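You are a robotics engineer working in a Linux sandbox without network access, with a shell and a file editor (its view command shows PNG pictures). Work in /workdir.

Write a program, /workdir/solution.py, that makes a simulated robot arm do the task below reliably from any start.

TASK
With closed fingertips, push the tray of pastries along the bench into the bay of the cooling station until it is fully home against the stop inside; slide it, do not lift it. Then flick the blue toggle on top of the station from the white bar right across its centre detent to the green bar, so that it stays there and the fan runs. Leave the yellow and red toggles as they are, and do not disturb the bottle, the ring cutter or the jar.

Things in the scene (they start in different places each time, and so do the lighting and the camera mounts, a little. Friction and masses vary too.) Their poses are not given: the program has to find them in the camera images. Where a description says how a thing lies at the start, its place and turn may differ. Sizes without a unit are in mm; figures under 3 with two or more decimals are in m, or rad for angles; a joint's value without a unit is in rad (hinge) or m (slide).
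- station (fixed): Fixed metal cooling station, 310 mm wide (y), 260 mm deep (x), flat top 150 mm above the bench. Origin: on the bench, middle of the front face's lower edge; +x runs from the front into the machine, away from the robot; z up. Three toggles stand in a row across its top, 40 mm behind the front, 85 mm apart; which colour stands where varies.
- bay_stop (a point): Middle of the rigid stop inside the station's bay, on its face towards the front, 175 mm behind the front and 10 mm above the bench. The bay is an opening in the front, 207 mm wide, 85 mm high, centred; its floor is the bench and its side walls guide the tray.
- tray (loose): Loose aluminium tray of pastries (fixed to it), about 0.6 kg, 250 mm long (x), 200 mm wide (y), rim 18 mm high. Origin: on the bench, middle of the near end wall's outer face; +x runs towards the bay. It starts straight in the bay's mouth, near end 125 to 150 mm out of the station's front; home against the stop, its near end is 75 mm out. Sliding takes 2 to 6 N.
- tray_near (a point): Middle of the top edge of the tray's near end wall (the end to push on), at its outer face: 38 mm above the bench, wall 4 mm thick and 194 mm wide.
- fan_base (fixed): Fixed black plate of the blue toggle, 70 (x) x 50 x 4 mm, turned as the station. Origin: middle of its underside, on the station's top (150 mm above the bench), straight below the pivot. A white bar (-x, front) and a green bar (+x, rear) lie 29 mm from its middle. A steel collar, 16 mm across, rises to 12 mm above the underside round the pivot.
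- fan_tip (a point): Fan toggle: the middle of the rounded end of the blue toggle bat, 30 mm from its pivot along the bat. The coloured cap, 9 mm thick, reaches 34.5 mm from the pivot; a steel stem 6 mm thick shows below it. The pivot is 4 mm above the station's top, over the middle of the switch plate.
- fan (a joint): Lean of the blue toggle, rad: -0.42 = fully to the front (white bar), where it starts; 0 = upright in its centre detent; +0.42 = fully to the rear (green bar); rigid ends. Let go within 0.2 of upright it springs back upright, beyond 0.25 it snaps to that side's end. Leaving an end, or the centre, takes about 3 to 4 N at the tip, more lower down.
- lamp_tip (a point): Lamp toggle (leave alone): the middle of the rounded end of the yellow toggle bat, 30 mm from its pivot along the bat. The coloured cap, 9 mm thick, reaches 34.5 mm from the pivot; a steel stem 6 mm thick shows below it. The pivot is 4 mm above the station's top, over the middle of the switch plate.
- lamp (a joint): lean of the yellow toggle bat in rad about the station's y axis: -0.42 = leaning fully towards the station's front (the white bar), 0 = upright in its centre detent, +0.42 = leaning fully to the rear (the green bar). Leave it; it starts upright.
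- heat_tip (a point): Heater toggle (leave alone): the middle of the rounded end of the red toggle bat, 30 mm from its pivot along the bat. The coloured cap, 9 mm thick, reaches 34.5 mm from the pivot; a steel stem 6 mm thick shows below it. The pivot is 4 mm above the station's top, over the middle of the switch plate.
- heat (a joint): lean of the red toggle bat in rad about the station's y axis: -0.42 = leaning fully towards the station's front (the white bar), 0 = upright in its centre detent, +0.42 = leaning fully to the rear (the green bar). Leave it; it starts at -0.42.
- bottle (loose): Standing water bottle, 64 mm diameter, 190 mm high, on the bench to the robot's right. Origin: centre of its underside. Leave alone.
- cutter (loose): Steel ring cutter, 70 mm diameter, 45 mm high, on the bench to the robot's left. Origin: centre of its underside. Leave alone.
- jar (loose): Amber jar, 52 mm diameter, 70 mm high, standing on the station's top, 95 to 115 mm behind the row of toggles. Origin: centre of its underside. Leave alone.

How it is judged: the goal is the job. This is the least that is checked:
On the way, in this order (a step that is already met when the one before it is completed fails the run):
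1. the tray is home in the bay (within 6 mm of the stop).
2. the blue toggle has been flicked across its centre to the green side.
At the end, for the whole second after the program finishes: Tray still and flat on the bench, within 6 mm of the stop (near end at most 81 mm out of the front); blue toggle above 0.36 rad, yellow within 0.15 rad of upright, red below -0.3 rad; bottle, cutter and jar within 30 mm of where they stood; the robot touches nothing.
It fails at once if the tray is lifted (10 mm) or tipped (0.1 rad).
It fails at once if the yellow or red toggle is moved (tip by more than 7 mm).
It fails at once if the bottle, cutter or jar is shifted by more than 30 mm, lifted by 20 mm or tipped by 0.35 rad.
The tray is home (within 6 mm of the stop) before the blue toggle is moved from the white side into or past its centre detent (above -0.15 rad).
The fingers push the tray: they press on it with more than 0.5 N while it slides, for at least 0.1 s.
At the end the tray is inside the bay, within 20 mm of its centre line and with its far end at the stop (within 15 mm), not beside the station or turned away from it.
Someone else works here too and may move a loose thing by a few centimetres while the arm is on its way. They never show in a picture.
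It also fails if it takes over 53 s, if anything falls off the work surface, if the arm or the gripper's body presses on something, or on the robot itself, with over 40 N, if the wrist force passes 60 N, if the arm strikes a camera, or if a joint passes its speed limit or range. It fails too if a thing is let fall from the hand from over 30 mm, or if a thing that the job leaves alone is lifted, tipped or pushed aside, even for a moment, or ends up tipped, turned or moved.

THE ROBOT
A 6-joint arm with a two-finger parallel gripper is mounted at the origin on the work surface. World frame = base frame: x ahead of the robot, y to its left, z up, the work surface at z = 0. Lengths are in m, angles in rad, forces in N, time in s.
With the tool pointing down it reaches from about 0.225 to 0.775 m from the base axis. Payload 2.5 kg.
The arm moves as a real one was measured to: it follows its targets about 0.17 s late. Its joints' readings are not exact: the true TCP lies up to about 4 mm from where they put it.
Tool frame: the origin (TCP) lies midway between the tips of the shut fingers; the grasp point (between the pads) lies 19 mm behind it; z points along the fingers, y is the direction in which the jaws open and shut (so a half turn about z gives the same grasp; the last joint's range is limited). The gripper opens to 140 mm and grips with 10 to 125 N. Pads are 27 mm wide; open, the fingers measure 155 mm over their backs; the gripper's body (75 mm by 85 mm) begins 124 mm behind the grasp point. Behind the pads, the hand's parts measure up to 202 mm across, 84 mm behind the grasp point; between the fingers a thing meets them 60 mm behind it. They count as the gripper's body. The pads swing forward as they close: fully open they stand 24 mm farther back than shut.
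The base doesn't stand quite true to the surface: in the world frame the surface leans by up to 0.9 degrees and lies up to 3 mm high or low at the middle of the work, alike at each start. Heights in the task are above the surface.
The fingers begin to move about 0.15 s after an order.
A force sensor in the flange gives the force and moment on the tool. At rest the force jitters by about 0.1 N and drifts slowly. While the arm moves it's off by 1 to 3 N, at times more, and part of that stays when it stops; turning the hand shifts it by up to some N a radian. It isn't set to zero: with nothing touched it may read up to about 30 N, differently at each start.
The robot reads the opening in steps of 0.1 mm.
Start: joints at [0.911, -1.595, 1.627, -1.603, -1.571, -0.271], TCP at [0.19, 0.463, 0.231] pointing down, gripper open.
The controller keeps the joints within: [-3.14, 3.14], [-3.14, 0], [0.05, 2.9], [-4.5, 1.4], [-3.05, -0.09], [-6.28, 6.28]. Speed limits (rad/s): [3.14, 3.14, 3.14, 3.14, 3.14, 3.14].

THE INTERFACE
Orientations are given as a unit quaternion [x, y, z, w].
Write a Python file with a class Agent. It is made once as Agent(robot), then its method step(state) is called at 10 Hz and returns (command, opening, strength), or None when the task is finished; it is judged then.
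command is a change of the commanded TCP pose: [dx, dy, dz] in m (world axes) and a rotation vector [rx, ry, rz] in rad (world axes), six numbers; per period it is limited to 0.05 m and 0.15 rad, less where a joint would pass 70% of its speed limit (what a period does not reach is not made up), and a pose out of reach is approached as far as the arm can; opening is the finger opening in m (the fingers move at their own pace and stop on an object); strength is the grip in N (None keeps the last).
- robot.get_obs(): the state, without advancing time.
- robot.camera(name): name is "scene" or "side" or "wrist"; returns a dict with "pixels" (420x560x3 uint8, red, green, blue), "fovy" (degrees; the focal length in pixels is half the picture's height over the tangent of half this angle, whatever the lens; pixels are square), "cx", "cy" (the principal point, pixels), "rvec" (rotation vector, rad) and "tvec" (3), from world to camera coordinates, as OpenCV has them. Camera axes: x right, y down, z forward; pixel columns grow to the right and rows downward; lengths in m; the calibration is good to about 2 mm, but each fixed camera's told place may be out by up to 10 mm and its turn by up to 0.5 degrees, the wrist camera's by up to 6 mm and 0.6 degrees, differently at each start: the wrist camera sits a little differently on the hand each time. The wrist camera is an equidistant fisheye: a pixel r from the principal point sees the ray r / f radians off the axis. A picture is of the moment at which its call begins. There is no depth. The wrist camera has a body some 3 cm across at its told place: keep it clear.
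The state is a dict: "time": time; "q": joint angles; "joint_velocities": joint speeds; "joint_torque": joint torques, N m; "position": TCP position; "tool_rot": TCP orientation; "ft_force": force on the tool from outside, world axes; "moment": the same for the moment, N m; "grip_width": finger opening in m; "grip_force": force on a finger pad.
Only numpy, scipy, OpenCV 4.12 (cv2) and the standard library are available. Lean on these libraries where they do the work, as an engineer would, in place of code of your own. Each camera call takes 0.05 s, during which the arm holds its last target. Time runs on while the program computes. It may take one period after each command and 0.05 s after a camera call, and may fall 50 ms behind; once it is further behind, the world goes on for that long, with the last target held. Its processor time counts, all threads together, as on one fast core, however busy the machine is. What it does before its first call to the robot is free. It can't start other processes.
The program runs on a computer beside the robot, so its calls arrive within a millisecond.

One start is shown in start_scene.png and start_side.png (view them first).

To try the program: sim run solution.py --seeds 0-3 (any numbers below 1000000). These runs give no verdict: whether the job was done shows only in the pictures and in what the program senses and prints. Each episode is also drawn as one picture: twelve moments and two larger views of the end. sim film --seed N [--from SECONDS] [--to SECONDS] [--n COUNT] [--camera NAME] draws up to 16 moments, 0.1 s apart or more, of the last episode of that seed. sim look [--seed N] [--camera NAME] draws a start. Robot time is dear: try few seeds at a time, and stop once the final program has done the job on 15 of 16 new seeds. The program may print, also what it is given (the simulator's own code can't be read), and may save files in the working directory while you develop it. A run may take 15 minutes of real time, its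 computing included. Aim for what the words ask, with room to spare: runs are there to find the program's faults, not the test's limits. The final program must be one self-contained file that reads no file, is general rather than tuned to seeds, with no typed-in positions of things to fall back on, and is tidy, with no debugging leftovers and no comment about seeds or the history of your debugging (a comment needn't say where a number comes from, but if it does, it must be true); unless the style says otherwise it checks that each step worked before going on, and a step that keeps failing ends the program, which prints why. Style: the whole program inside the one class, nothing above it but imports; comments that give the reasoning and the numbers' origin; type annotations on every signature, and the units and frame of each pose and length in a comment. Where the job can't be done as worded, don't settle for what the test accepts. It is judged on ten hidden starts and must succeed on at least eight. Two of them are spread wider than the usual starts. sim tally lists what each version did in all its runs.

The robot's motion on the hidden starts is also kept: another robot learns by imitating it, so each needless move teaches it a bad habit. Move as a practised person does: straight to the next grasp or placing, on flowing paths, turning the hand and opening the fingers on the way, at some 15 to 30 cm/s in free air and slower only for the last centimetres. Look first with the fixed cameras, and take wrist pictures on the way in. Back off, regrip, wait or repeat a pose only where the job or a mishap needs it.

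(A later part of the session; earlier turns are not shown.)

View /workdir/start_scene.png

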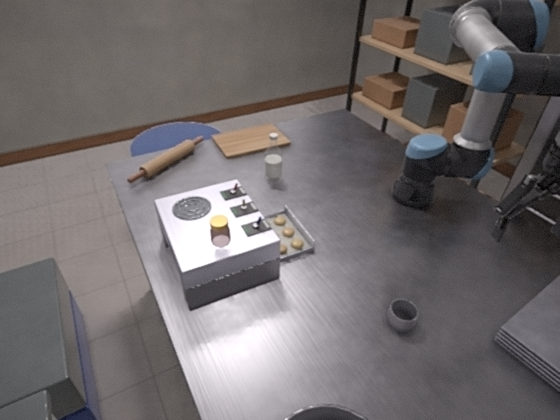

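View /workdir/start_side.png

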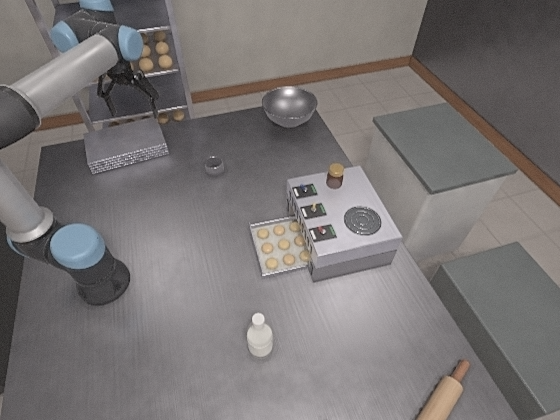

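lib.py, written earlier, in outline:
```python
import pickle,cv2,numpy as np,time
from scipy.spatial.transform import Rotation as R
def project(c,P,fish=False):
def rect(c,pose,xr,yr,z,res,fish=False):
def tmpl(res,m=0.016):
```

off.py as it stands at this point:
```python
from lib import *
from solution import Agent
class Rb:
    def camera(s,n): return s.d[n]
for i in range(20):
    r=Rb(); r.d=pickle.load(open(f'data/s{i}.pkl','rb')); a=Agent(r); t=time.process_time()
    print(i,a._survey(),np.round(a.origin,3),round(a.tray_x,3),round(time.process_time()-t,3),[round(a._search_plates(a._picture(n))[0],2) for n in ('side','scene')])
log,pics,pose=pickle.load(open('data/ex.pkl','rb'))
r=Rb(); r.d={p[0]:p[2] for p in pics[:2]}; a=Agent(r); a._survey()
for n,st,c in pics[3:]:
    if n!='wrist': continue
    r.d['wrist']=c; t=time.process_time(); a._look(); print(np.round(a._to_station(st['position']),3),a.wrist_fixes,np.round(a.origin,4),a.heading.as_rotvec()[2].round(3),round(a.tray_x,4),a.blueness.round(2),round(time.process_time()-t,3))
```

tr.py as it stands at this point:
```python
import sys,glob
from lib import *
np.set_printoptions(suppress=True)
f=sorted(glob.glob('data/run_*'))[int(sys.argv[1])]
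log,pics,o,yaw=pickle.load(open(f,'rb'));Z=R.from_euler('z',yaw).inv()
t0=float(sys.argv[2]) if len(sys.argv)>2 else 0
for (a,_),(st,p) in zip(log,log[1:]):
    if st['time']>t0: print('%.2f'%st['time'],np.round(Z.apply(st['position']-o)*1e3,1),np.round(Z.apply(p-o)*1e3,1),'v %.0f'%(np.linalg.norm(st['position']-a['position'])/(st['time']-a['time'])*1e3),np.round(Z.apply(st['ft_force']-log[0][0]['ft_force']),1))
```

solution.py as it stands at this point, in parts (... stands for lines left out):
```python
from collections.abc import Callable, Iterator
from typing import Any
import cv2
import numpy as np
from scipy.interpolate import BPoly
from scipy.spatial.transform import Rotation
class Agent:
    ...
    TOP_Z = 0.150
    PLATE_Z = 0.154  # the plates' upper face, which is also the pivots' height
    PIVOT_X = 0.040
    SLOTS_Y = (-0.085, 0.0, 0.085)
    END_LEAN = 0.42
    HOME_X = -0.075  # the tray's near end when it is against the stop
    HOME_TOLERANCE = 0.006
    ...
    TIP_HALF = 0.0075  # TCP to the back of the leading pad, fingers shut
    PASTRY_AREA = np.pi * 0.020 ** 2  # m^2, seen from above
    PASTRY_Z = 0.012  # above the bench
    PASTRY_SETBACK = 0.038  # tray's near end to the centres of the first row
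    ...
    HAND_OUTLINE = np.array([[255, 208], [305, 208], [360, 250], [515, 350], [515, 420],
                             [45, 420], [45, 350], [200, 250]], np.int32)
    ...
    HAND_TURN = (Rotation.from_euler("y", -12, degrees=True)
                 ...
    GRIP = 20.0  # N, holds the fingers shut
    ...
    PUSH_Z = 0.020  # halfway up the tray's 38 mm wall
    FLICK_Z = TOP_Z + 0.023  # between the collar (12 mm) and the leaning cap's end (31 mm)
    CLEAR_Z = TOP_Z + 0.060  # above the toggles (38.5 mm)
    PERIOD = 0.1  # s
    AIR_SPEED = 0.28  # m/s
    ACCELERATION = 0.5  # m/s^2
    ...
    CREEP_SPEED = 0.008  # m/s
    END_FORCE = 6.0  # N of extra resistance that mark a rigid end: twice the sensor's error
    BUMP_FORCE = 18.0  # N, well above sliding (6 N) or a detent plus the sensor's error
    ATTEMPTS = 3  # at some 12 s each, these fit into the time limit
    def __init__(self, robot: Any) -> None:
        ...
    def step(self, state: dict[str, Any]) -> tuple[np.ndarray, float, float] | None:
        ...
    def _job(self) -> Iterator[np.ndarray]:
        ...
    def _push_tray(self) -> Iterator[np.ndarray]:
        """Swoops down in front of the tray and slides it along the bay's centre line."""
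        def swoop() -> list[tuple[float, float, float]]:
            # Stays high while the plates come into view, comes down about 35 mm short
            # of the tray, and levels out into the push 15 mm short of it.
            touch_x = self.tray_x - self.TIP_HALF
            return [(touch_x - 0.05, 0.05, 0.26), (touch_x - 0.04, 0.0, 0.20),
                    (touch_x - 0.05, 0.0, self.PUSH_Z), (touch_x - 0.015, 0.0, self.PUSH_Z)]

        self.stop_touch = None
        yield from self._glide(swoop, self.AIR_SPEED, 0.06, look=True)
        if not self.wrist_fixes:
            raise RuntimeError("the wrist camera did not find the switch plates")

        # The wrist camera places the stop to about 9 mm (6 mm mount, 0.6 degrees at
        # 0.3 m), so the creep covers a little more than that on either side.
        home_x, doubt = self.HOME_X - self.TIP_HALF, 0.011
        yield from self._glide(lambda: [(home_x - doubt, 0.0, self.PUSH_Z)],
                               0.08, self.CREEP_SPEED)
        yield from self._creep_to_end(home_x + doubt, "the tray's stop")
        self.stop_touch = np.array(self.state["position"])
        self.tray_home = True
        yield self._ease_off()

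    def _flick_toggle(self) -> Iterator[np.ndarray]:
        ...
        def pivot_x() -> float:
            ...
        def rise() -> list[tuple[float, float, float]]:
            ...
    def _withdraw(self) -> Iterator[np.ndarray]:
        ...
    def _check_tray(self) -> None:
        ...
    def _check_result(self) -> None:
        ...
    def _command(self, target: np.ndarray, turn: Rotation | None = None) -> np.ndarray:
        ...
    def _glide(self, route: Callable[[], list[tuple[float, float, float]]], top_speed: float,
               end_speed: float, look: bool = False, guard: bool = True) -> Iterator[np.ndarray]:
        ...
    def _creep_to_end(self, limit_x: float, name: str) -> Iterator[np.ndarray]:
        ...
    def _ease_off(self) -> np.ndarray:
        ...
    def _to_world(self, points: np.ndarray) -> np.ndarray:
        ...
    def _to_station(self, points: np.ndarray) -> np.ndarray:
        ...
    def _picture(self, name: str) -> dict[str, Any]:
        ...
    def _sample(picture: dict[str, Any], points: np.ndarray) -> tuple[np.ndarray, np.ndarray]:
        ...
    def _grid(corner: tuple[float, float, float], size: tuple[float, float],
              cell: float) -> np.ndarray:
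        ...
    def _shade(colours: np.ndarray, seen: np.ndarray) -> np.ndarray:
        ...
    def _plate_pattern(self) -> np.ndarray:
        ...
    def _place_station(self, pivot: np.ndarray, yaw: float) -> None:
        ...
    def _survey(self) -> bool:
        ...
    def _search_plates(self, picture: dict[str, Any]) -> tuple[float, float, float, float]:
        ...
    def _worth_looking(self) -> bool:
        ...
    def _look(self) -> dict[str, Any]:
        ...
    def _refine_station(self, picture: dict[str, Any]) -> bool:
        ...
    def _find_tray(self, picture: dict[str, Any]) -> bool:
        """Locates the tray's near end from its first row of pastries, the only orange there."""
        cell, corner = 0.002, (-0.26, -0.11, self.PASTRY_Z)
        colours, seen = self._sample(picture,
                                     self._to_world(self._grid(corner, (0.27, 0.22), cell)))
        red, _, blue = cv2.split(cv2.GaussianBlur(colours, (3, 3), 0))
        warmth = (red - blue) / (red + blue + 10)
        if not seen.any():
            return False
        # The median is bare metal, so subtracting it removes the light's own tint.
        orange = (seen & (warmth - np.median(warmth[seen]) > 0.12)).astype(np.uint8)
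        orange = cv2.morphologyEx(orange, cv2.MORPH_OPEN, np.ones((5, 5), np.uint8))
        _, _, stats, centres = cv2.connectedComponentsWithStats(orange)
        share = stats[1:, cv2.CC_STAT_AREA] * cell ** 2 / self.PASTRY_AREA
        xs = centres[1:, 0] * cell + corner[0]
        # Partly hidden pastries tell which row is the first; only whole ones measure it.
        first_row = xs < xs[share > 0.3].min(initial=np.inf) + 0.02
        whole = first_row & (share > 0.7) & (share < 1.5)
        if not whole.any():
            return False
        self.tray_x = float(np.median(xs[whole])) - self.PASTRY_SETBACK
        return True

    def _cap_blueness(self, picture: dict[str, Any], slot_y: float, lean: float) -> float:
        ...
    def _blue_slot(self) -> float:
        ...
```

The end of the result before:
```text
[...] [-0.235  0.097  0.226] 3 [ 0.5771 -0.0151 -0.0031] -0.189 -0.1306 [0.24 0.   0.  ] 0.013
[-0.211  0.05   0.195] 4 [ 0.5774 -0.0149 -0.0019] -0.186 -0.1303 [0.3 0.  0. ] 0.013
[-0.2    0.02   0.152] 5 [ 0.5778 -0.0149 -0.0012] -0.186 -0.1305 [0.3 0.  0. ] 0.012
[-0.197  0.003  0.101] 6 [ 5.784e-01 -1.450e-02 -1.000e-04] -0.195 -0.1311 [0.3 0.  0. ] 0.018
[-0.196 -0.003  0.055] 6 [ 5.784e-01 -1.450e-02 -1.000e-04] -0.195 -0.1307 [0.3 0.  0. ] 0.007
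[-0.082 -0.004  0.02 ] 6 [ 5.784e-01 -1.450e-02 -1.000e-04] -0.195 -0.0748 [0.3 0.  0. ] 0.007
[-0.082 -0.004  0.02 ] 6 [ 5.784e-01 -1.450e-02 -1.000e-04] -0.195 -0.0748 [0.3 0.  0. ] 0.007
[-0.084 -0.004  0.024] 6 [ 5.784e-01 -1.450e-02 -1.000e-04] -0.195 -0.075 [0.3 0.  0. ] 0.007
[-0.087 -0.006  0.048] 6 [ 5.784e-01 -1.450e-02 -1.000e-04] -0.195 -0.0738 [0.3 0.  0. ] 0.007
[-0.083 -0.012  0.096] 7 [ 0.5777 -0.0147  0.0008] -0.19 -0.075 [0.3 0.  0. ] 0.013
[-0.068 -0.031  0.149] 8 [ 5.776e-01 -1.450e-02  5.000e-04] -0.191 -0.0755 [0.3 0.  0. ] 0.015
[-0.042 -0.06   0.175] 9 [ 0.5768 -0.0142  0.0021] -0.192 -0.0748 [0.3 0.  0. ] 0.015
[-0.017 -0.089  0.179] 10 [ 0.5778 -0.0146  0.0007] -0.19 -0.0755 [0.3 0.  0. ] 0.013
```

```bash
cd /workdir; cat > v5.py <<'E'
from lib import *
from solution import Agent
class Rb:
    def camera(s,n): return s.d[n]
o=[]
for i in range(20):
    r=Rb(); r.d=pickle.load(open(f'data/s{i}.pkl','rb')); a=Agent(r); a._survey()
    c,seen=a._sample(a._picture('side'),a._to_world(a._grid((-.26,-.11,.012),(.27,.22),.002)))
    R_,_,B=cv2.split(cv2.GaussianBlur(c,(3,3),0)); w=(R_-B)/(R_+B+10); w-=np.median(w)
    m=cv2.morphologyEx((w>.12).astype(np.uint8),cv2.MORPH_OPEN,np.ones((5,5),np.uint8))
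    st=cv2.connectedComponentsWithStats(m)[2][1:,4]*4e-6/a.PASTRY_AREA; print(i,st.round(2),w.max().round(2))
    o.append(np.vstack([c,np.dstack([np.clip(w*600,0,255)]*3),np.dstack([m*255]*3)]).astype(np.uint8))
cv2.imwrite('m.png',cv2.resize(np.vstack([np.hstack(o[:10]),np.hstack(o[10:])])[...,::-1],None,fx=1.4,fy=1.4))
E
python v5.py
```

View /workdir/m.png

```text
0 [0.88 0.81 0.83 0.81 0.82 0.79] 0.2
1 [0.65 0.81 0.83 0.82 0.82 0.74 0.79 0.83 0.64] 0.2
2 [0.75 0.76 0.69 0.72 0.05 0.73 0.66] 0.2
3 [0.59 0.61 0.74 0.67 0.6  0.66 0.58 0.81 0.59] 0.2
4 [0.61 0.74 0.43 0.61 0.64 0.64 0.53 0.67 0.72] 0.19
5 [0.67 0.7  0.74 0.65 0.67 0.71] 0.18
6 [1.09 1.09 1.11 1.11 1.11 1.04] 0.2
7 [0.76 0.81 0.33 0.78 0.73 0.37 0.72 0.81 0.28] 0.19
8 [0.88 0.89 0.14 0.93 0.89 0.18 0.84 0.86 0.13] 0.19
9 [0.6  0.67 0.15 0.66 0.56 0.17 0.62 0.46 0.11] 0.17
10 [0.31 0.26 0.4  0.33 0.42 0.49] 0.15
11 [0.3  0.39 0.44 0.35 0.4  0.27] 0.15
12 [0.65 0.74 0.67 0.72 0.31 0.75 0.6  0.2 ] 0.17
13 [0.69 0.72 0.49 0.69 0.77 0.52 0.65 0.71 0.45] 0.21
14 [0.95 1.04 0.45 0.99 1.1  0.52 1.15 0.95 0.53] 0.23
15 [0.82 0.68 0.81 0.67 0.8  0.63] 0.18
16 [0.8  0.82 0.15 0.86 0.83 0.18 0.76 0.82 0.16] 0.19
17 [0.82 0.83 0.59 0.78 0.81 0.69 0.82 0.86 0.69] 0.2
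18 [1.19 1.13 1.15 1.18 1.15 1.25] 0.22
19 [0.76 0.79 0.17 0.74 0.79 0.24 0.79 0.69 0.2 ] 0.18
```

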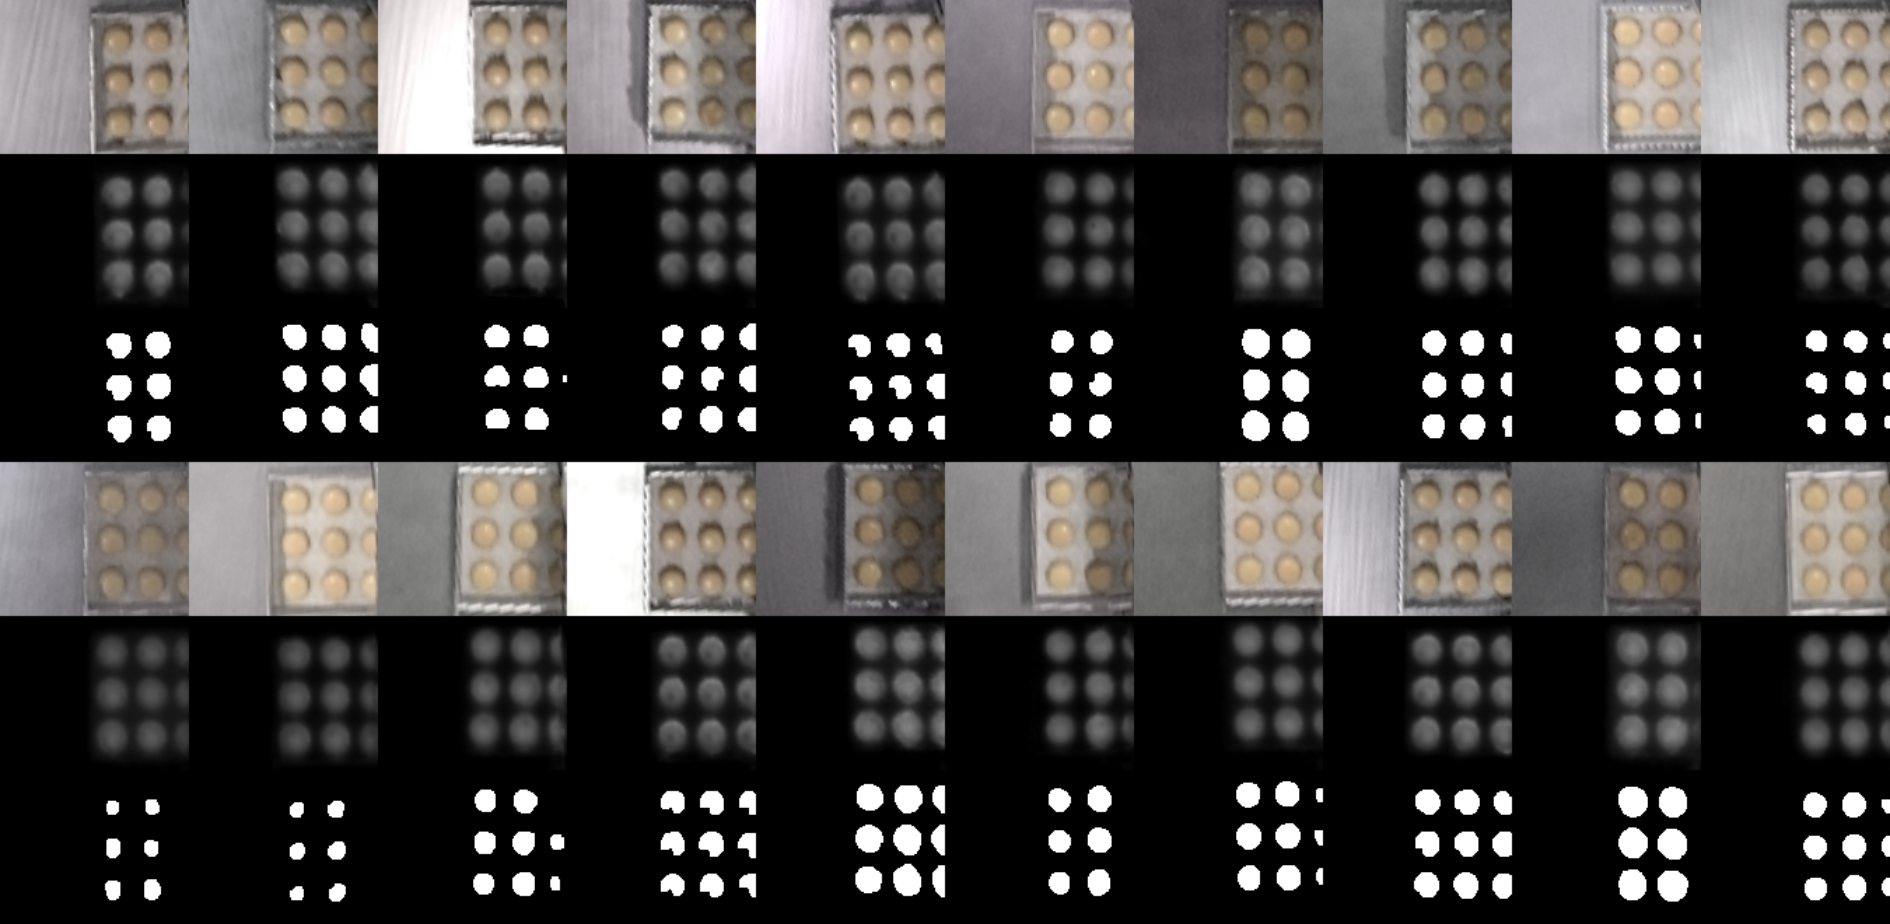

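```bash
cd /workdir; python - <<'E'
s=open('solution.py').read()
a=s.index("        if not seen.any():\n            return False\n        # The median is bare")
b=s.index("        if not whole.any():")
s=s[:a]+'''        # The median is bare metal, so subtracting it removes the light's own tint.
        # Pastries have peaked at 0.15 or more above it; their edge lies at 0.6 of the peak.
        warmth = (warmth - np.median(warmth[seen])) * seen
        orange = (warmth > 0.6 * max(np.percentile(warmth, 99), 0.1)).astype(np.uint8)
        orange = cv2.morphologyEx(orange, cv2.MORPH_OPEN, np.ones((5, 5), np.uint8))
        _, _, stats, centres = cv2.connectedComponentsWithStats(orange)
        share = stats[1:, cv2.CC_STAT_AREA] * cell ** 2 / self.PASTRY_AREA
        xs = centres[1:, 0] * cell + corner[0]
        # A pastry counts if it is whole, is in the nearest row seen, and the hand does
        # not hide the place 55 mm before it, where a still nearer row would lie.
        columns, rows = np.rint(centres[1:] - [0.055 / cell, 0]).astype(int).clip(0).T
        first_row = (xs < xs[share > 0.3].min(initial=np.inf) + 0.02) & seen[rows, columns]
        whole = first_row & (share > 0.7) & (share < 1.5)
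'''+s[b:]
s=s.replace('''        red, _, blue = cv2.split(''','''        if not seen.any():
            return False
        red, _, blue = cv2.split(''')
s=s.replace("        self.tray_home = True\n","        self.tray_x, self.tray_home = self.HOME_X, True\n")
open('solution.py','w').write(s)
E
python off.py | cut -c1-110; cat solution.py wrap.txt > dbg.py; sim run dbg.py --seeds 0; python tr.py -1
```

```text
0 True [ 0.572 -0.019  0.   ] -0.129 0.085 [0.86, 0.83]
1 True [0.554 0.144 0.   ] -0.148 0.08 [0.81, 0.82]
2 True [0.599 0.033 0.   ] -0.129 0.082 [0.84, 0.8]
3 True [0.587 0.048 0.   ] -0.148 0.082 [0.74, 0.73]
4 True [0.597 0.147 0.   ] -0.15 0.08 [0.84, 0.87]
5 True [ 0.612 -0.034  0.   ] -0.135 0.078 [0.9, 0.79]
6 True [0.568 0.075 0.   ] -0.125 0.08 [0.86, 0.86]
7 True [ 0.564 -0.022  0.   ] -0.14 0.08 [0.87, 0.79]
8 True [0.587 0.007 0.   ] -0.133 0.079 [0.86, 0.77]
9 True [ 0.554 -0.051  0.   ] -0.134 0.079 [0.88, 0.8]
10 True [ 0.589 -0.023  0.   ] -0.139 0.079 [0.88, 0.82]
11 True [0.581 0.097 0.   ] -0.146 0.079 [0.81, 0.83]
12 True [0.54  0.171 0.   ] -0.146 0.078 [0.84, 0.84]
13 True [0.599 0.028 0.   ] -0.148 0.08 [0.87, 0.83]
14 True [0.571 0.023 0.   ] -0.138 0.079 [0.85, 0.72]
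15 True [0.576 0.043 0.   ] -0.135 0.079 [0.82, 0.78]
16 True [0.579 0.036 0.   ] -0.135 0.079 [0.81, 0.74]
17 True [ 0.575 -0.078  0.   ] -0.15 0.08 [0.88, 0.79]
18 True [ 0.565 -0.016  0.   ] -0.126 0.08 [0.88, 0.72]
19 True [0.586 0.064 0.   ] -0.136 0.081 [0.87, 0.82]
[-0.461  0.403  0.231] 0 [ 0.5725 -0.019   0.    ] -0.18 -0.1291 [0. 0. 0.] 0.008
[-0.435  0.375  0.234] 0 [ 0.5725 -0.019   0.    ] -0.18 -0.1291 [0. 0. 0.] 0.007
[-0.384  0.316  0.239] 0 [ 0.5725 -0.019   0.    ] -0.18 -0.1291 [0. 0. 0.] 0.007
[-0.326  0.233  0.244] 1 [ 0.5739 -0.0135 -0.0025] -0.19 -0.1291 [0.24 0.   0.  ] 0.016
[-0.275  0.161  0.242] 2 [ 0.5771 -0.0158 -0.0045] -0.189 -0.1315 [0.24 0.   0.  ] 0.023
[-0.235  0.097  0.226] 3 [ 0.5771 -0.0151 -0.0031] -0.189 -0.1307 [0.24 0.   0.  ] 0.013
[-0.211  0.05   0.195] 4 [ 0.5774 -0.0149 -0.0019] -0.186 -0.1304 [0.3 0.  0. ] 0.013
[-0.2    0.02   0.152] 5 [ 0.5778 -0.0149 -0.0012] -0.186 -0.1303 [0.3 0.  0. ] 0.013
[-0.197  0.003  0.101] 6 [ 5.784e-01 -1.450e-02 -1.000e-04] -0.195 -0.1312 [0.3 0.  0. ] 0.017
[-0.196 -0.003  0.055] 6 [ 5.784e-01 -1.450e-02 -1.000e-04] -0.195 -0.1306 [0.3 0.  0. ] 0.007
[-0.082 -0.004  0.02 ] 6 [ 5.784e-01 -1.450e-02 -1.000e-04] -0.195 -0.0748 [0.3 0.  0. ] 0.007
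[-0.082 -0.004  0.02 ] 6 [ 5.784e-01 -1.450e-02 -1.000e-04] -0.195 -0.0748 [0.3 0.  0. ] 0.008
[-0.084 -0.004  0.024] 6 [ 5.784e-01 -1.450e-02 -1.000e-04] -0.195 -0.0751 [0.3 0.  0. ] 0.008
[-0.087 -0.006  0.048] 6 [ 5.784e-01 -1.450e-02 -1.000e-04] -0.195 -0.0756 [0.3 0.  0. ] 0.008
[-0.083 -0.012  0.096] 7 [ 0.5777 -0.0147  0.0008] -0.19 -0.0751 [0.3 0.  0. ] 0.013
[-0.068 -0.031  0.149] 8 [ 5.776e-01 -1.450e-02  5.000e-04] -0.191 -0.0753 [0.3 0.  0. ] 0.016
[-0.042 -0.06   0.175] 9 [ 0.5768 -0.0142  0.0021] -0.192 -0.0748 [0.3 0.  0. ] 0.015
[-0.017 -0.089  0.179] 10 [ 0.5778 -0.0146  0.0007] -0.19 -0.0752 [0.3 0.  0. ] 0.013
seed 0: ran (15.8 s)
  peaks (forces smoothed over 0.04 s; joint_speed as a share of its limit): {'wrist_N': 18.4, 'joint_speed': 0.31}
  printed:
    survey [572.5 -19.    0. ] yaw -0.180 tray -129.2
    look t=1.60 tcp [-276.  157.  227.] fix 0 org [572.5 -19.    0. ] yaw -0.180 tray -129.2 [0. 0. 0.] cpu 0.009
    look t=1.95 tcp [-236.   84.  206.] fix 1 org [577.4 -15.1  -2.9] yaw -0.189 tray -130.6 [0. 0. 0.] cpu 0.016
    look t=2.30 tcp [-200.   33.  154.] fix 1 org [579.  -15.5  -2.3] yaw -0.185 tray -131.0 [0.29 0.   0.  ] cpu 0.022
    look t=2.65 tcp [-181.    5.   85.] fix 1 org [580.5 -15.2  -0.7] yaw -0.199 tray -133.1 [0.29 0.   0.  ] cpu 0.020
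    look t=3.00 tcp [-169.   -1.   36.] fix 0 org [580.5 -15.2  -0.7] yaw -0.199 tray -132.6 [0.29 0.   0.  ] cpu 0.007
    ease t=5.25 [-85.4  -0.2  20. ] stop err -2.9
    look t=5.35 tcp [-85.  -0.  20.] fix 0 org [580.5 -15.2  -0.7] yaw -0.199 tray -77.1 [0.29 0.   0.  ] cpu 0.007
    ease t=5.50 [-86.9  -0.2  20.4] stop err -4.4
    Step failed: the hand met something unexpected.
    look t=7.10 tcp [-114.    1.  208.] fix 1 org [ 5.771e+02 -1.420e+01 -2.000e-01] yaw -0.188 tray -75.5 [0.29 0.   0.  ] cpu 0.021
    look t=7.45 tcp [-116.  -10.  212.] fix 1 org [ 5.768e+02 -1.420e+01  2.000e-01] yaw -0.189 tray -75.0 [0.29 0.   0.  ] cpu 0.015
    look t=7.80 tcp [-117.  -58.  217.] fix 1 org [576.7 -14.1   0.9] yaw -0.191 tray -74.8 [0.29 0.   0.  ] cpu 0.014
    look t=8.15 tcp [-69. -83. 190.] fix 1 org [576.9 -14.2   1.7] yaw -0.191 tray -74.7 [0.29 0.   0.  ] cpu 0.013
    look t=8.50 tcp [-22. -85. 177.] fix 1 org [ 5.78e+02 -1.46e+01  3.00e-01] yaw -0.190 tray -75.3 [0.29 0.   0.  ] cpu 0.024
    ease t=9.45 [ 28.7 -85.  172.9] past pivot -3.4
    look t=10.35 tcp [  2. -85. 207.] fix 1 org [576.9 -14.2   2.3] yaw -0.193 tray -74.8 [0.29 0.   0.  ] cpu 0.015
    leans [0.0, 0.0, -0.04]
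    Step failed: the blue toggle is not at the green bar.
    look t=11.10 tcp [-28. -85. 210.] fix 1 org [576.7 -14.2   2.5] yaw -0.192 tray -74.9 [0.29 0.   0.  ] cpu 0.014
    look t=11.45 tcp [-35. -85. 217.] fix 1 org [576.7 -14.    2. ] yaw -0.191 tray -74.7 [0.29 0.   0.  ] cpu 0.012
    look t=11.80 tcp [-35. -85. 190.] fix 1 org [577.4 -14.5   1.2] yaw -0.191 tray -75.0 [0.29 0.   0.  ] cpu 0.014
    ease t=12.85 [ 29.3 -85.  172.9] past pivot -3.4
    look t=13.75 tcp [  2. -85. 208.] fix 1 org [576.8 -14.2   2.3] yaw -0.193 tray -74.8 [0.29 0.   0.  ] cpu 0.023
    leans [0.0, 0.0, -0.04]
    Step failed: the blue toggle is not at the green bar.
    Giving up after 3 attempts, for the reasons above.
seed 0 drawn, picture: /workdir/pics/film_22_0.png
1 run
0.20 [-471.4  393.3  228.9] [-462.3  382.   229.8] v 2 [-1.1  0.3 -0.4]
0.30 [-469.4  390.8  229.1] [-453.   370.3  230.7] v 32 [-1.2 -0.  -0.3]
0.40 [-464.7  385.   229.6] [-440.6  354.6  231.8] v 75 [-1.1  0.8  0.3]
0.50 [-456.9  375.5  230.3] [-425.1  335.   233. ] v 123 [-0.7  0.8 -0.3]
0.60 [-446.1  362.1  231.3] [-407.8  313.   234. ] v 173 [-1.2  0.4 -0.4]
0.70 [-432.2  345.   232.5] [-390.6  290.9  234.7] v 221 [-1.8  0.6 -0.3]
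0.80 [-416.2  324.9  233.6] [-373.5  268.8  235. ] v 257 [-1.3  0.9 -0.5]
0.90 [-399.3  303.6  234.5] [-356.4  246.6  234.9] v 272 [-0.9  0.1 -0.5]
1.00 [-382.3  281.7  235. ] [-339.4  224.3  234.2] v 277 [-0.8  0.7 -1.1]
1.10 [-365.2  259.6  235.1] [-322.6  202.   232.8] v 279 [-0.8  0.5 -0.6]
1.20 [-348.2  237.4  234.6] [-305.9  179.6  230.5] v 279 [-0.1  1.7 -0.8]
1.30 [-331.3  215.2  233.6] [-289.5  157.2  227.2] v 280 [-2.4  0.  -0.2]
1.40 [-314.6  192.9  231.7] [-273.3  134.9  222.5] v 280 [-1.5  2.2 -0.8]
1.50 [-298.1  170.5  228.9] [-257.5  112.7  216.1] v 279 [-1.5  1.7 -0.3]
1.60 [-281.8  148.2  224.8] [-242.3   90.8  207.4] v 279 [-1.6  1.8 -0.4]
1.75 [-261.7  119.6  217.6] [-227.9   69.7  195.9] v 238 [-1.6  1.7 -0.9]
1.85 [-249.   101.9  211.1] [-214.9   50.   181. ] v 228 [-0.8  0.8 -0.3]
1.95 [-235.2   82.   201.3] [-202.4   35.5  160.9] v 261 [-0.1  1.1 -0.3]
2.10 [-218.2   56.7  184.4] [-192.6   22.8  137.9] v 232 [-2.1  0.   1. ]
2.20 [-207.7   43.6  169.6] [-185.5   13.3  113.8] v 224 [-2.8  0.1  0.7]
2.30 [-197.5   30.8  149.6] [-179.8    6.6   91.3] v 258 [-1.6  1.1  0.8]
2.45 [-187.4   16.8  120.5] [-175.5    2.4   70.6] v 225 [-1.7  0.9  0.2]
2.55 [-182.    10.5  102.3] [-171.6   -0.1   52.4] v 201 [-1.1 -0.2  0. ]
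2.65 [-177.3    5.4   82.3] [-167.8    0.1   37.7] v 211 [-0.7 -0.1 -0.4]
2.80 [-172.5    1.1   58.1] [-162.9    0.2   25.7] v 167 [-0.7 -0.3 -0.7]
2.90 [-169.1    0.4   45.4] [-156.2    0.4   18. ] v 132 [-0.6 -0.3  0.1]
3.00 [-164.9    0.3   33.2] [-151.5    0.5   16.9] v 129 [-1.5 -1.2 -0.5]
3.15 [-158.1    0.4   21.3] [-143.5    0.5   16.9] v 91 [-1.1 -0.4 -1.4]
3.25 [-153.7    0.5   18.4] [-135.5    0.5   16.9] v 53 [-1.5 -0.3  0.2]
3.35 [-147.3    0.5   17.4] [-127.5    0.5   16.9] v 65 [-1.9 -0.8  0. ]
3.45 [-139.8    0.5   17.1] [-119.5    0.4   16.9] v 75 [-2.2 -0.   0.1]
3.55 [-132.1    0.5   17. ] [-111.5    0.4   16.9] v 78 [-2.6 -0.2 -0. ]
3.65 [-124.2    0.4   17. ] [-103.5    0.4   17. ] v 79 [-3.8  0.1  0.5]
3.75 [-116.2    0.4   17. ] [-95.5   0.4  17. ] v 80 [-3.5  0.3  0.2]
3.85 [-108.2    0.4   17. ] [-90.1   0.3  17. ] v 80 [-3.3 -0.4  1.8]
3.95 [-100.3    0.4   17.1] [-89.7   0.3  17. ] v 78 [-3.4  0.3  1.1]
4.05 [-94.2   0.3  17. ] [-88.9   0.3  17. ] v 61 [-2.7  0.4  1. ]
4.15 [-91.2   0.3  17. ] [-88.1   0.3  17. ] v 30 [-3.4  0.4  1.5]
4.25 [-89.7   0.3  17. ] [-87.3   0.3  17. ] v 15 [-2.8  0.2  1.8]
4.35 [-88.7   0.3  17. ] [-86.5   0.3  17. ] v 10 [-3.2 -0.3  1. ]
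4.45 [-87.8   0.3  17. ] [-85.7   0.3  17. ] v 9 [-3.3  0.2  0.8]
4.55 [-87.    0.3  17. ] [-84.9   0.3  17. ] v 8 [-3.2  0.3  1.6]
4.65 [-86.2   0.3  17. ] [-84.1   0.3  17. ] v 8 [-3.4  0.1  1.4]
4.75 [-85.4   0.3  17. ] [-83.3   0.3  17. ] v 8 [-3.5 -0.5  2. ]
4.85 [-84.6   0.3  17. ] [-82.5   0.3  17. ] v 8 [-3.4 -0.5  1.3]
4.95 [-83.8   0.3  17. ] [-81.7   0.3  17. ] v 8 [-3.4  0.3  1.1]
5.05 [-83.    0.3  17. ] [-80.9   0.3  17. ] v 8 [-3.8 -0.2  1.5]
5.15 [-82.2   0.3  17. ] [-80.1   0.3  17. ] v 8 [-6.1 -0.4  2.9]
5.25 [-81.6   0.1  17. ] [-83.6   0.1  17. ] v 6 [-11.7  -2.4   9.1]
5.35 [-81.5   0.1  16.9] [-85.5  -0.3  21.6] v 2 [-14.4  -1.   13. ]
5.50 [-83.1   0.1  17.3] [-85.1   0.1  17.3] v 11 [-1.5 -0.5 -1.3]
5.60 [-84.3  -0.1  19.2] [-88.7   0.1  20.4] v 22 [-1.6 -0.5 -0.2]
5.70 [-85.2  -0.   18.8] [-92.4   0.1  29.7] v 9 [-1.1 -0.2 -1.1]
5.80 [-87.5   0.1  20.2] [-95.9   0.1  44.3] v 27 [-0.9  0.2 -1.6]
5.90 [-90.7   0.1  26.3] [-99.4   0.1  64. ] v 69 [-0.9 -1.2 -1. ]
6.00 [-93.9   0.1  37.8] [-102.8    0.1   88.8] v 119 [-0.2  1.1 -1.3]
6.10 [-97.1   0.   54.5] [-105.7    0.1  113. ] v 170 [-1.1  1.1 -1.2]
6.20 [-100.2    0.    75.9] [-107.9    0.1  134.6] v 216 [-0.9 -0.1 -0.7]
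6.30 [-103.    -0.    99.1] [-109.7    0.1  153.6] v 234 [-2.2 -0.9 -0.6]
6.40 [-105.5    0.   121.5] [-111.2    0.1  169.9] v 225 [-1.5 -0.3 -1.1]
6.50 [-107.7    0.   141.8] [-112.4    0.1  183.5] v 204 [-2.3 -0.5 -0.8]
6.60 [-109.6    0.   159.5] [-113.3    0.1  194.3] v 179 [-1.3 -0.9 -0.5]
6.70 [-111.1    0.1  174.7] [-113.9    0.1  202.2] v 152 [ 0.1  0.5 -0.2]
6.80 [-112.3    0.1  187.1] [-114.3    0.1  207. ] v 124 [-1.9 -0.1 -0.6]
6.90 [-113.2    0.1  196.6] [-114.3    0.1  207. ] v 96 [-1.7 -0.4  1.5]
7.00 [-113.7    0.1  203. ] [-114.3    0.1  207. ] v 64 [-1.6  0.3 -0.6]
7.10 [-114.1    0.1  205.8] [-115.2   -4.5  208.6] v 28 [-1.5  0.5 -0.5]
7.25 [-114.3   -0.3  206.9] [-117.1  -13.9  211.7] v 8 [-1.2  0.6 -1.6]
7.35 [-115.    -3.3  208. ] [-119.9  -28.1  215.6] v 33 [-0.5  1.  -0.4]
7.45 [-116.4  -10.3  210.3] [-122.6  -47.7  219. ] v 75 [-0.7  1.1 -1.1]
7.60 [-119.1  -25.2  214.6] [-117.5  -70.9  215. ] v 105 [-0.7  1.6 -1.1]
7.70 [-120.3  -39.6  216.9] [-97.8 -81.3 202.2] v 146 [-1.9  1.7 -0.6]
7.80 [-116.9  -58.1  215.4] [-77.2 -83.9 191.9] v 189 [-2.6  0.3  0.8]
7.95 [-101.2  -76.2  205.2] [-58.  -84.7 184.1] v 174 [-3.1 -0.3  0.5]
8.05 [-86.2 -81.3 197.5] [-40.8 -84.9 178.5] v 176 [-2.   0.6 -1. ]
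8.15 [-68.6 -83.6 189.5] [-25.7 -85.  175.2] v 195 [-2.3 -0.8 -0.5]
8.30 [-46.3 -84.8 180.8] [-13.1 -85.  173.3] v 159 [-1.3 -0.1 -0.4]
8.40 [-33.5 -85.  177.5] [ -3.3 -85.  172.5] v 133 [-2.  -0.1  0.1]
8.50 [-20.8 -85.1 175. ] [  1.6 -85.1 171.7] v 129 [-1.   0.7 -0.6]
8.65 [ -7.  -85.1 172.9] [  6.6 -85.1 171.6] v 93 [-1.3 -1.1 -0.8]
8.75 [ -1.4 -85.1 172.2] [ 11.6 -85.1 171.5] v 56 [-1.1  0.5 -0.7]
8.85 [  3.7 -85.1 171.8] [ 16.6 -85.1 171.3] v 51 [-2.   0.4 -0.8]
8.95 [  8.7 -85.1 171.6] [ 21.6 -85.1 171.2] v 50 [-2.9 -0.9 -0.5]
9.05 [ 13.7 -85.1 171.4] [ 26.6 -85.1 171.1] v 50 [-2.4 -1.  -0.8]
9.15 [ 18.6 -85.1 171.3] [ 31.6 -85.1 171. ] v 49 [-8.4  0.2  3.2]
9.25 [ 23.6 -85.1 171.3] [ 31.7 -85.1 171. ] v 50 [-2.8 -0.1  0.8]
9.35 [ 28.3 -85.1 171.1] [ 32.5 -85.1 171. ] v 47 [-0.3  0.2 -0.7]
9.45 [ 30.2 -85.1 170.9] [ 28.2 -85.1 170.9] v 19 [-9.   0.2  4.9]
9.55 [ 31.2 -85.1 171.2] [ 23.5 -85.1 172.3] v 10 [-4.7  0.   2.9]
9.65 [ 29.2 -85.1 171.1] [ 16.3 -85.2 179.2] v 21 [-3.  -1.   1.2]
9.75 [ 25.4 -85.1 172.2] [  9.5 -85.2 190. ] v 39 [-0.7 -1.  -1.2]
9.85 [ 19.6 -85.2 176.7] [  5.1 -85.2 198.9] v 73 [-0.5  0.2 -0.5]
9.95 [ 13.5 -85.2 184.8] [  2.3 -85.2 205.4] v 102 [-1.3 -0.  -0.9]
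10.05 [  8.4 -85.2 193.7] [  1.2 -85.2 208. ] v 102 [-1.7  1.1 -0.9]
10.15 [  4.7 -85.3 201. ] [  1.2 -85.2 208. ] v 82 [-0.8  0.9 -0.6]
10.25 [  2.6 -85.3 205.5] [  1.2 -85.2 208. ] v 50 [-1.8 -0.2 -0.2]
10.35 [  1.7 -85.2 207.3] [ -3.8 -85.2 208.1] v 20 [-0.9 -0.6 -0.7]
10.50 [  0.9 -85.3 207.9] [-13.7 -85.2 208.5] v 7 [-0.5  0.2 -0.3]
10.60 [ -2.4 -85.3 207.9] [-22.3 -85.3 209.3] v 33 [ 0.4 -0.   0. ]
10.70 [ -9.3 -85.3 208.3] [-27.7 -85.3 209.9] v 69 [0.3 0.1 0.3]
10.80 [-17.3 -85.3 209. ] [-28.3 -85.3 210. ] v 79 [-1.4 -0.6 -0.4]
10.90 [-23.5 -85.3 209.6] [-28.3 -85.3 210. ] v 63 [-0.8  0.2 -0.4]
11.00 [-26.6 -85.3 210. ] [-28.3 -85.3 210. ] v 31 [-0.5  0.3 -1.5]
11.10 [-27.7 -85.3 210. ] [-31.3 -85.2 214. ] v 11 [-0.8 -0.6 -1. ]
11.25 [-28.5 -85.3 210.3] [-38.5 -85.2 220.9] v 5 [-0.8 -0.3 -1.4]
11.35 [-30.6 -85.2 212.7] [-45.9 -85.1 212.1] v 32 [-1.3  0.1 -1.5]
11.45 [-35.4 -85.3 216.5] [-40.6 -85.  193.6] v 61 [-0.7 -0.2 -0.4]
11.60 [-42.6 -85.2 212.4] [-29.7 -85.  181.3] v 55 [-2.3 -0.   1.6]
11.70 [-40.8 -85.1 201.6] [-17.4 -84.9 175.3] v 110 [-2.1 -0.6  0.1]
11.80 [-33.8 -85.1 189.4] [ -6.5 -85.  172.8] v 141 [-1.6  0.4 -0.5]
11.95 [-20.8 -85.  178.2] [  1.5 -85.1 172.2] v 115 [-0.4 -0.1 -1.2]
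12.05 [-12.  -85.  174.9] [  6.5 -85.1 172.1] v 93 [-2.   0.1 -1.3]
12.15 [ -3.7 -85.1 173.1] [ 11.5 -85.1 172.1] v 85 [-0.4 -0.  -0.8]
12.25 [  2.9 -85.1 172.4] [ 16.5 -85.1 172.1] v 66 [-1.9  0.9 -0.2]
12.35 [  8.4 -85.1 172.2] [ 21.5 -85.1 172. ] v 55 [-1.6  0.6 -0.2]
12.45 [ 13.6 -85.1 172.1] [ 26.5 -85.1 172. ] v 52 [-2.2  0.  -0.2]
12.55 [ 18.6 -85.1 172.1] [ 31.5 -85.1 172. ] v 51 [-1.5  0.5  0.2]
12.65 [ 23.7 -85.1 172. ] [ 31.5 -85.1 172. ] v 50 [-1.5  0.3 -0.2]
12.75 [ 28.2 -85.1 172. ] [ 32.3 -85.1 172. ] v 46 [-1.8  0.   0.2]
12.85 [ 30.1 -85.1 171.8] [ 28.1 -85.1 171.8] v 19 [-8.8  0.4  4.7]
12.95 [ 31.1 -85.1 172. ] [ 23.4 -85.1 173.2] v 10 [-5.2 -0.1  3. ]
13.05 [ 29.1 -85.1 172. ] [ 16.1 -85.1 180. ] v 20 [-2.3 -0.3  0.7]
13.15 [ 25.3 -85.1 173.1] [  9.4 -85.2 190.9] v 39 [ 0.2 -0.1 -1.3]
13.25 [ 19.5 -85.1 177.6] [  5.  -85.2 199.8] v 73 [-1.2 -0.1 -1.7]
13.35 [ 13.3 -85.2 185.7] [  2.2 -85.2 206.3] v 102 [-0.8  0.1 -0.3]
13.45 [  8.2 -85.2 194.6] [  1.1 -85.2 209. ] v 102 [-2.1  0.8  0.3]
13.55 [  4.6 -85.2 201.9] [  1.1 -85.2 209. ] v 82 [-1.4  0.5 -0.7]
13.65 [  2.5 -85.2 206.4] [  1.1 -85.2 209. ] v 50 [-1.4 -0.5 -1.1]
13.75 [  1.6 -85.2 208.2] [ -3.9 -85.2 209. ] v 20 [-0.9 -0.1 -0.8]
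13.90 [  0.7 -85.2 208.8] [-13.9 -85.2 209.2] v 7 [-0.8  0.1 -0.5]
14.00 [ -2.6 -85.2 208.8] [-22.4 -85.2 209.6] v 33 [-0.2  0.7 -0. ]
14.10 [ -9.5 -85.2 209.1] [-27.9 -85.2 210. ] v 69 [-1.2  0.2  0.7]
14.20 [-17.4 -85.2 209.5] [-28.4 -85.2 210. ] v 79 [-1.1  0.1 -0.6]
14.30 [-23.7 -85.2 209.9] [-28.4 -85.2 210. ] v 63 [-1.4  0.3 -0.3]
14.40 [-26.8 -85.2 210.1] [-28.4 -85.2 210. ] v 31 [-0.4 -0.6 -0.6]
14.50 [-27.9 -85.2 210. ] [-28.4 -85.2 210. ] v 11 [-0.8  0.  -0.3]
```

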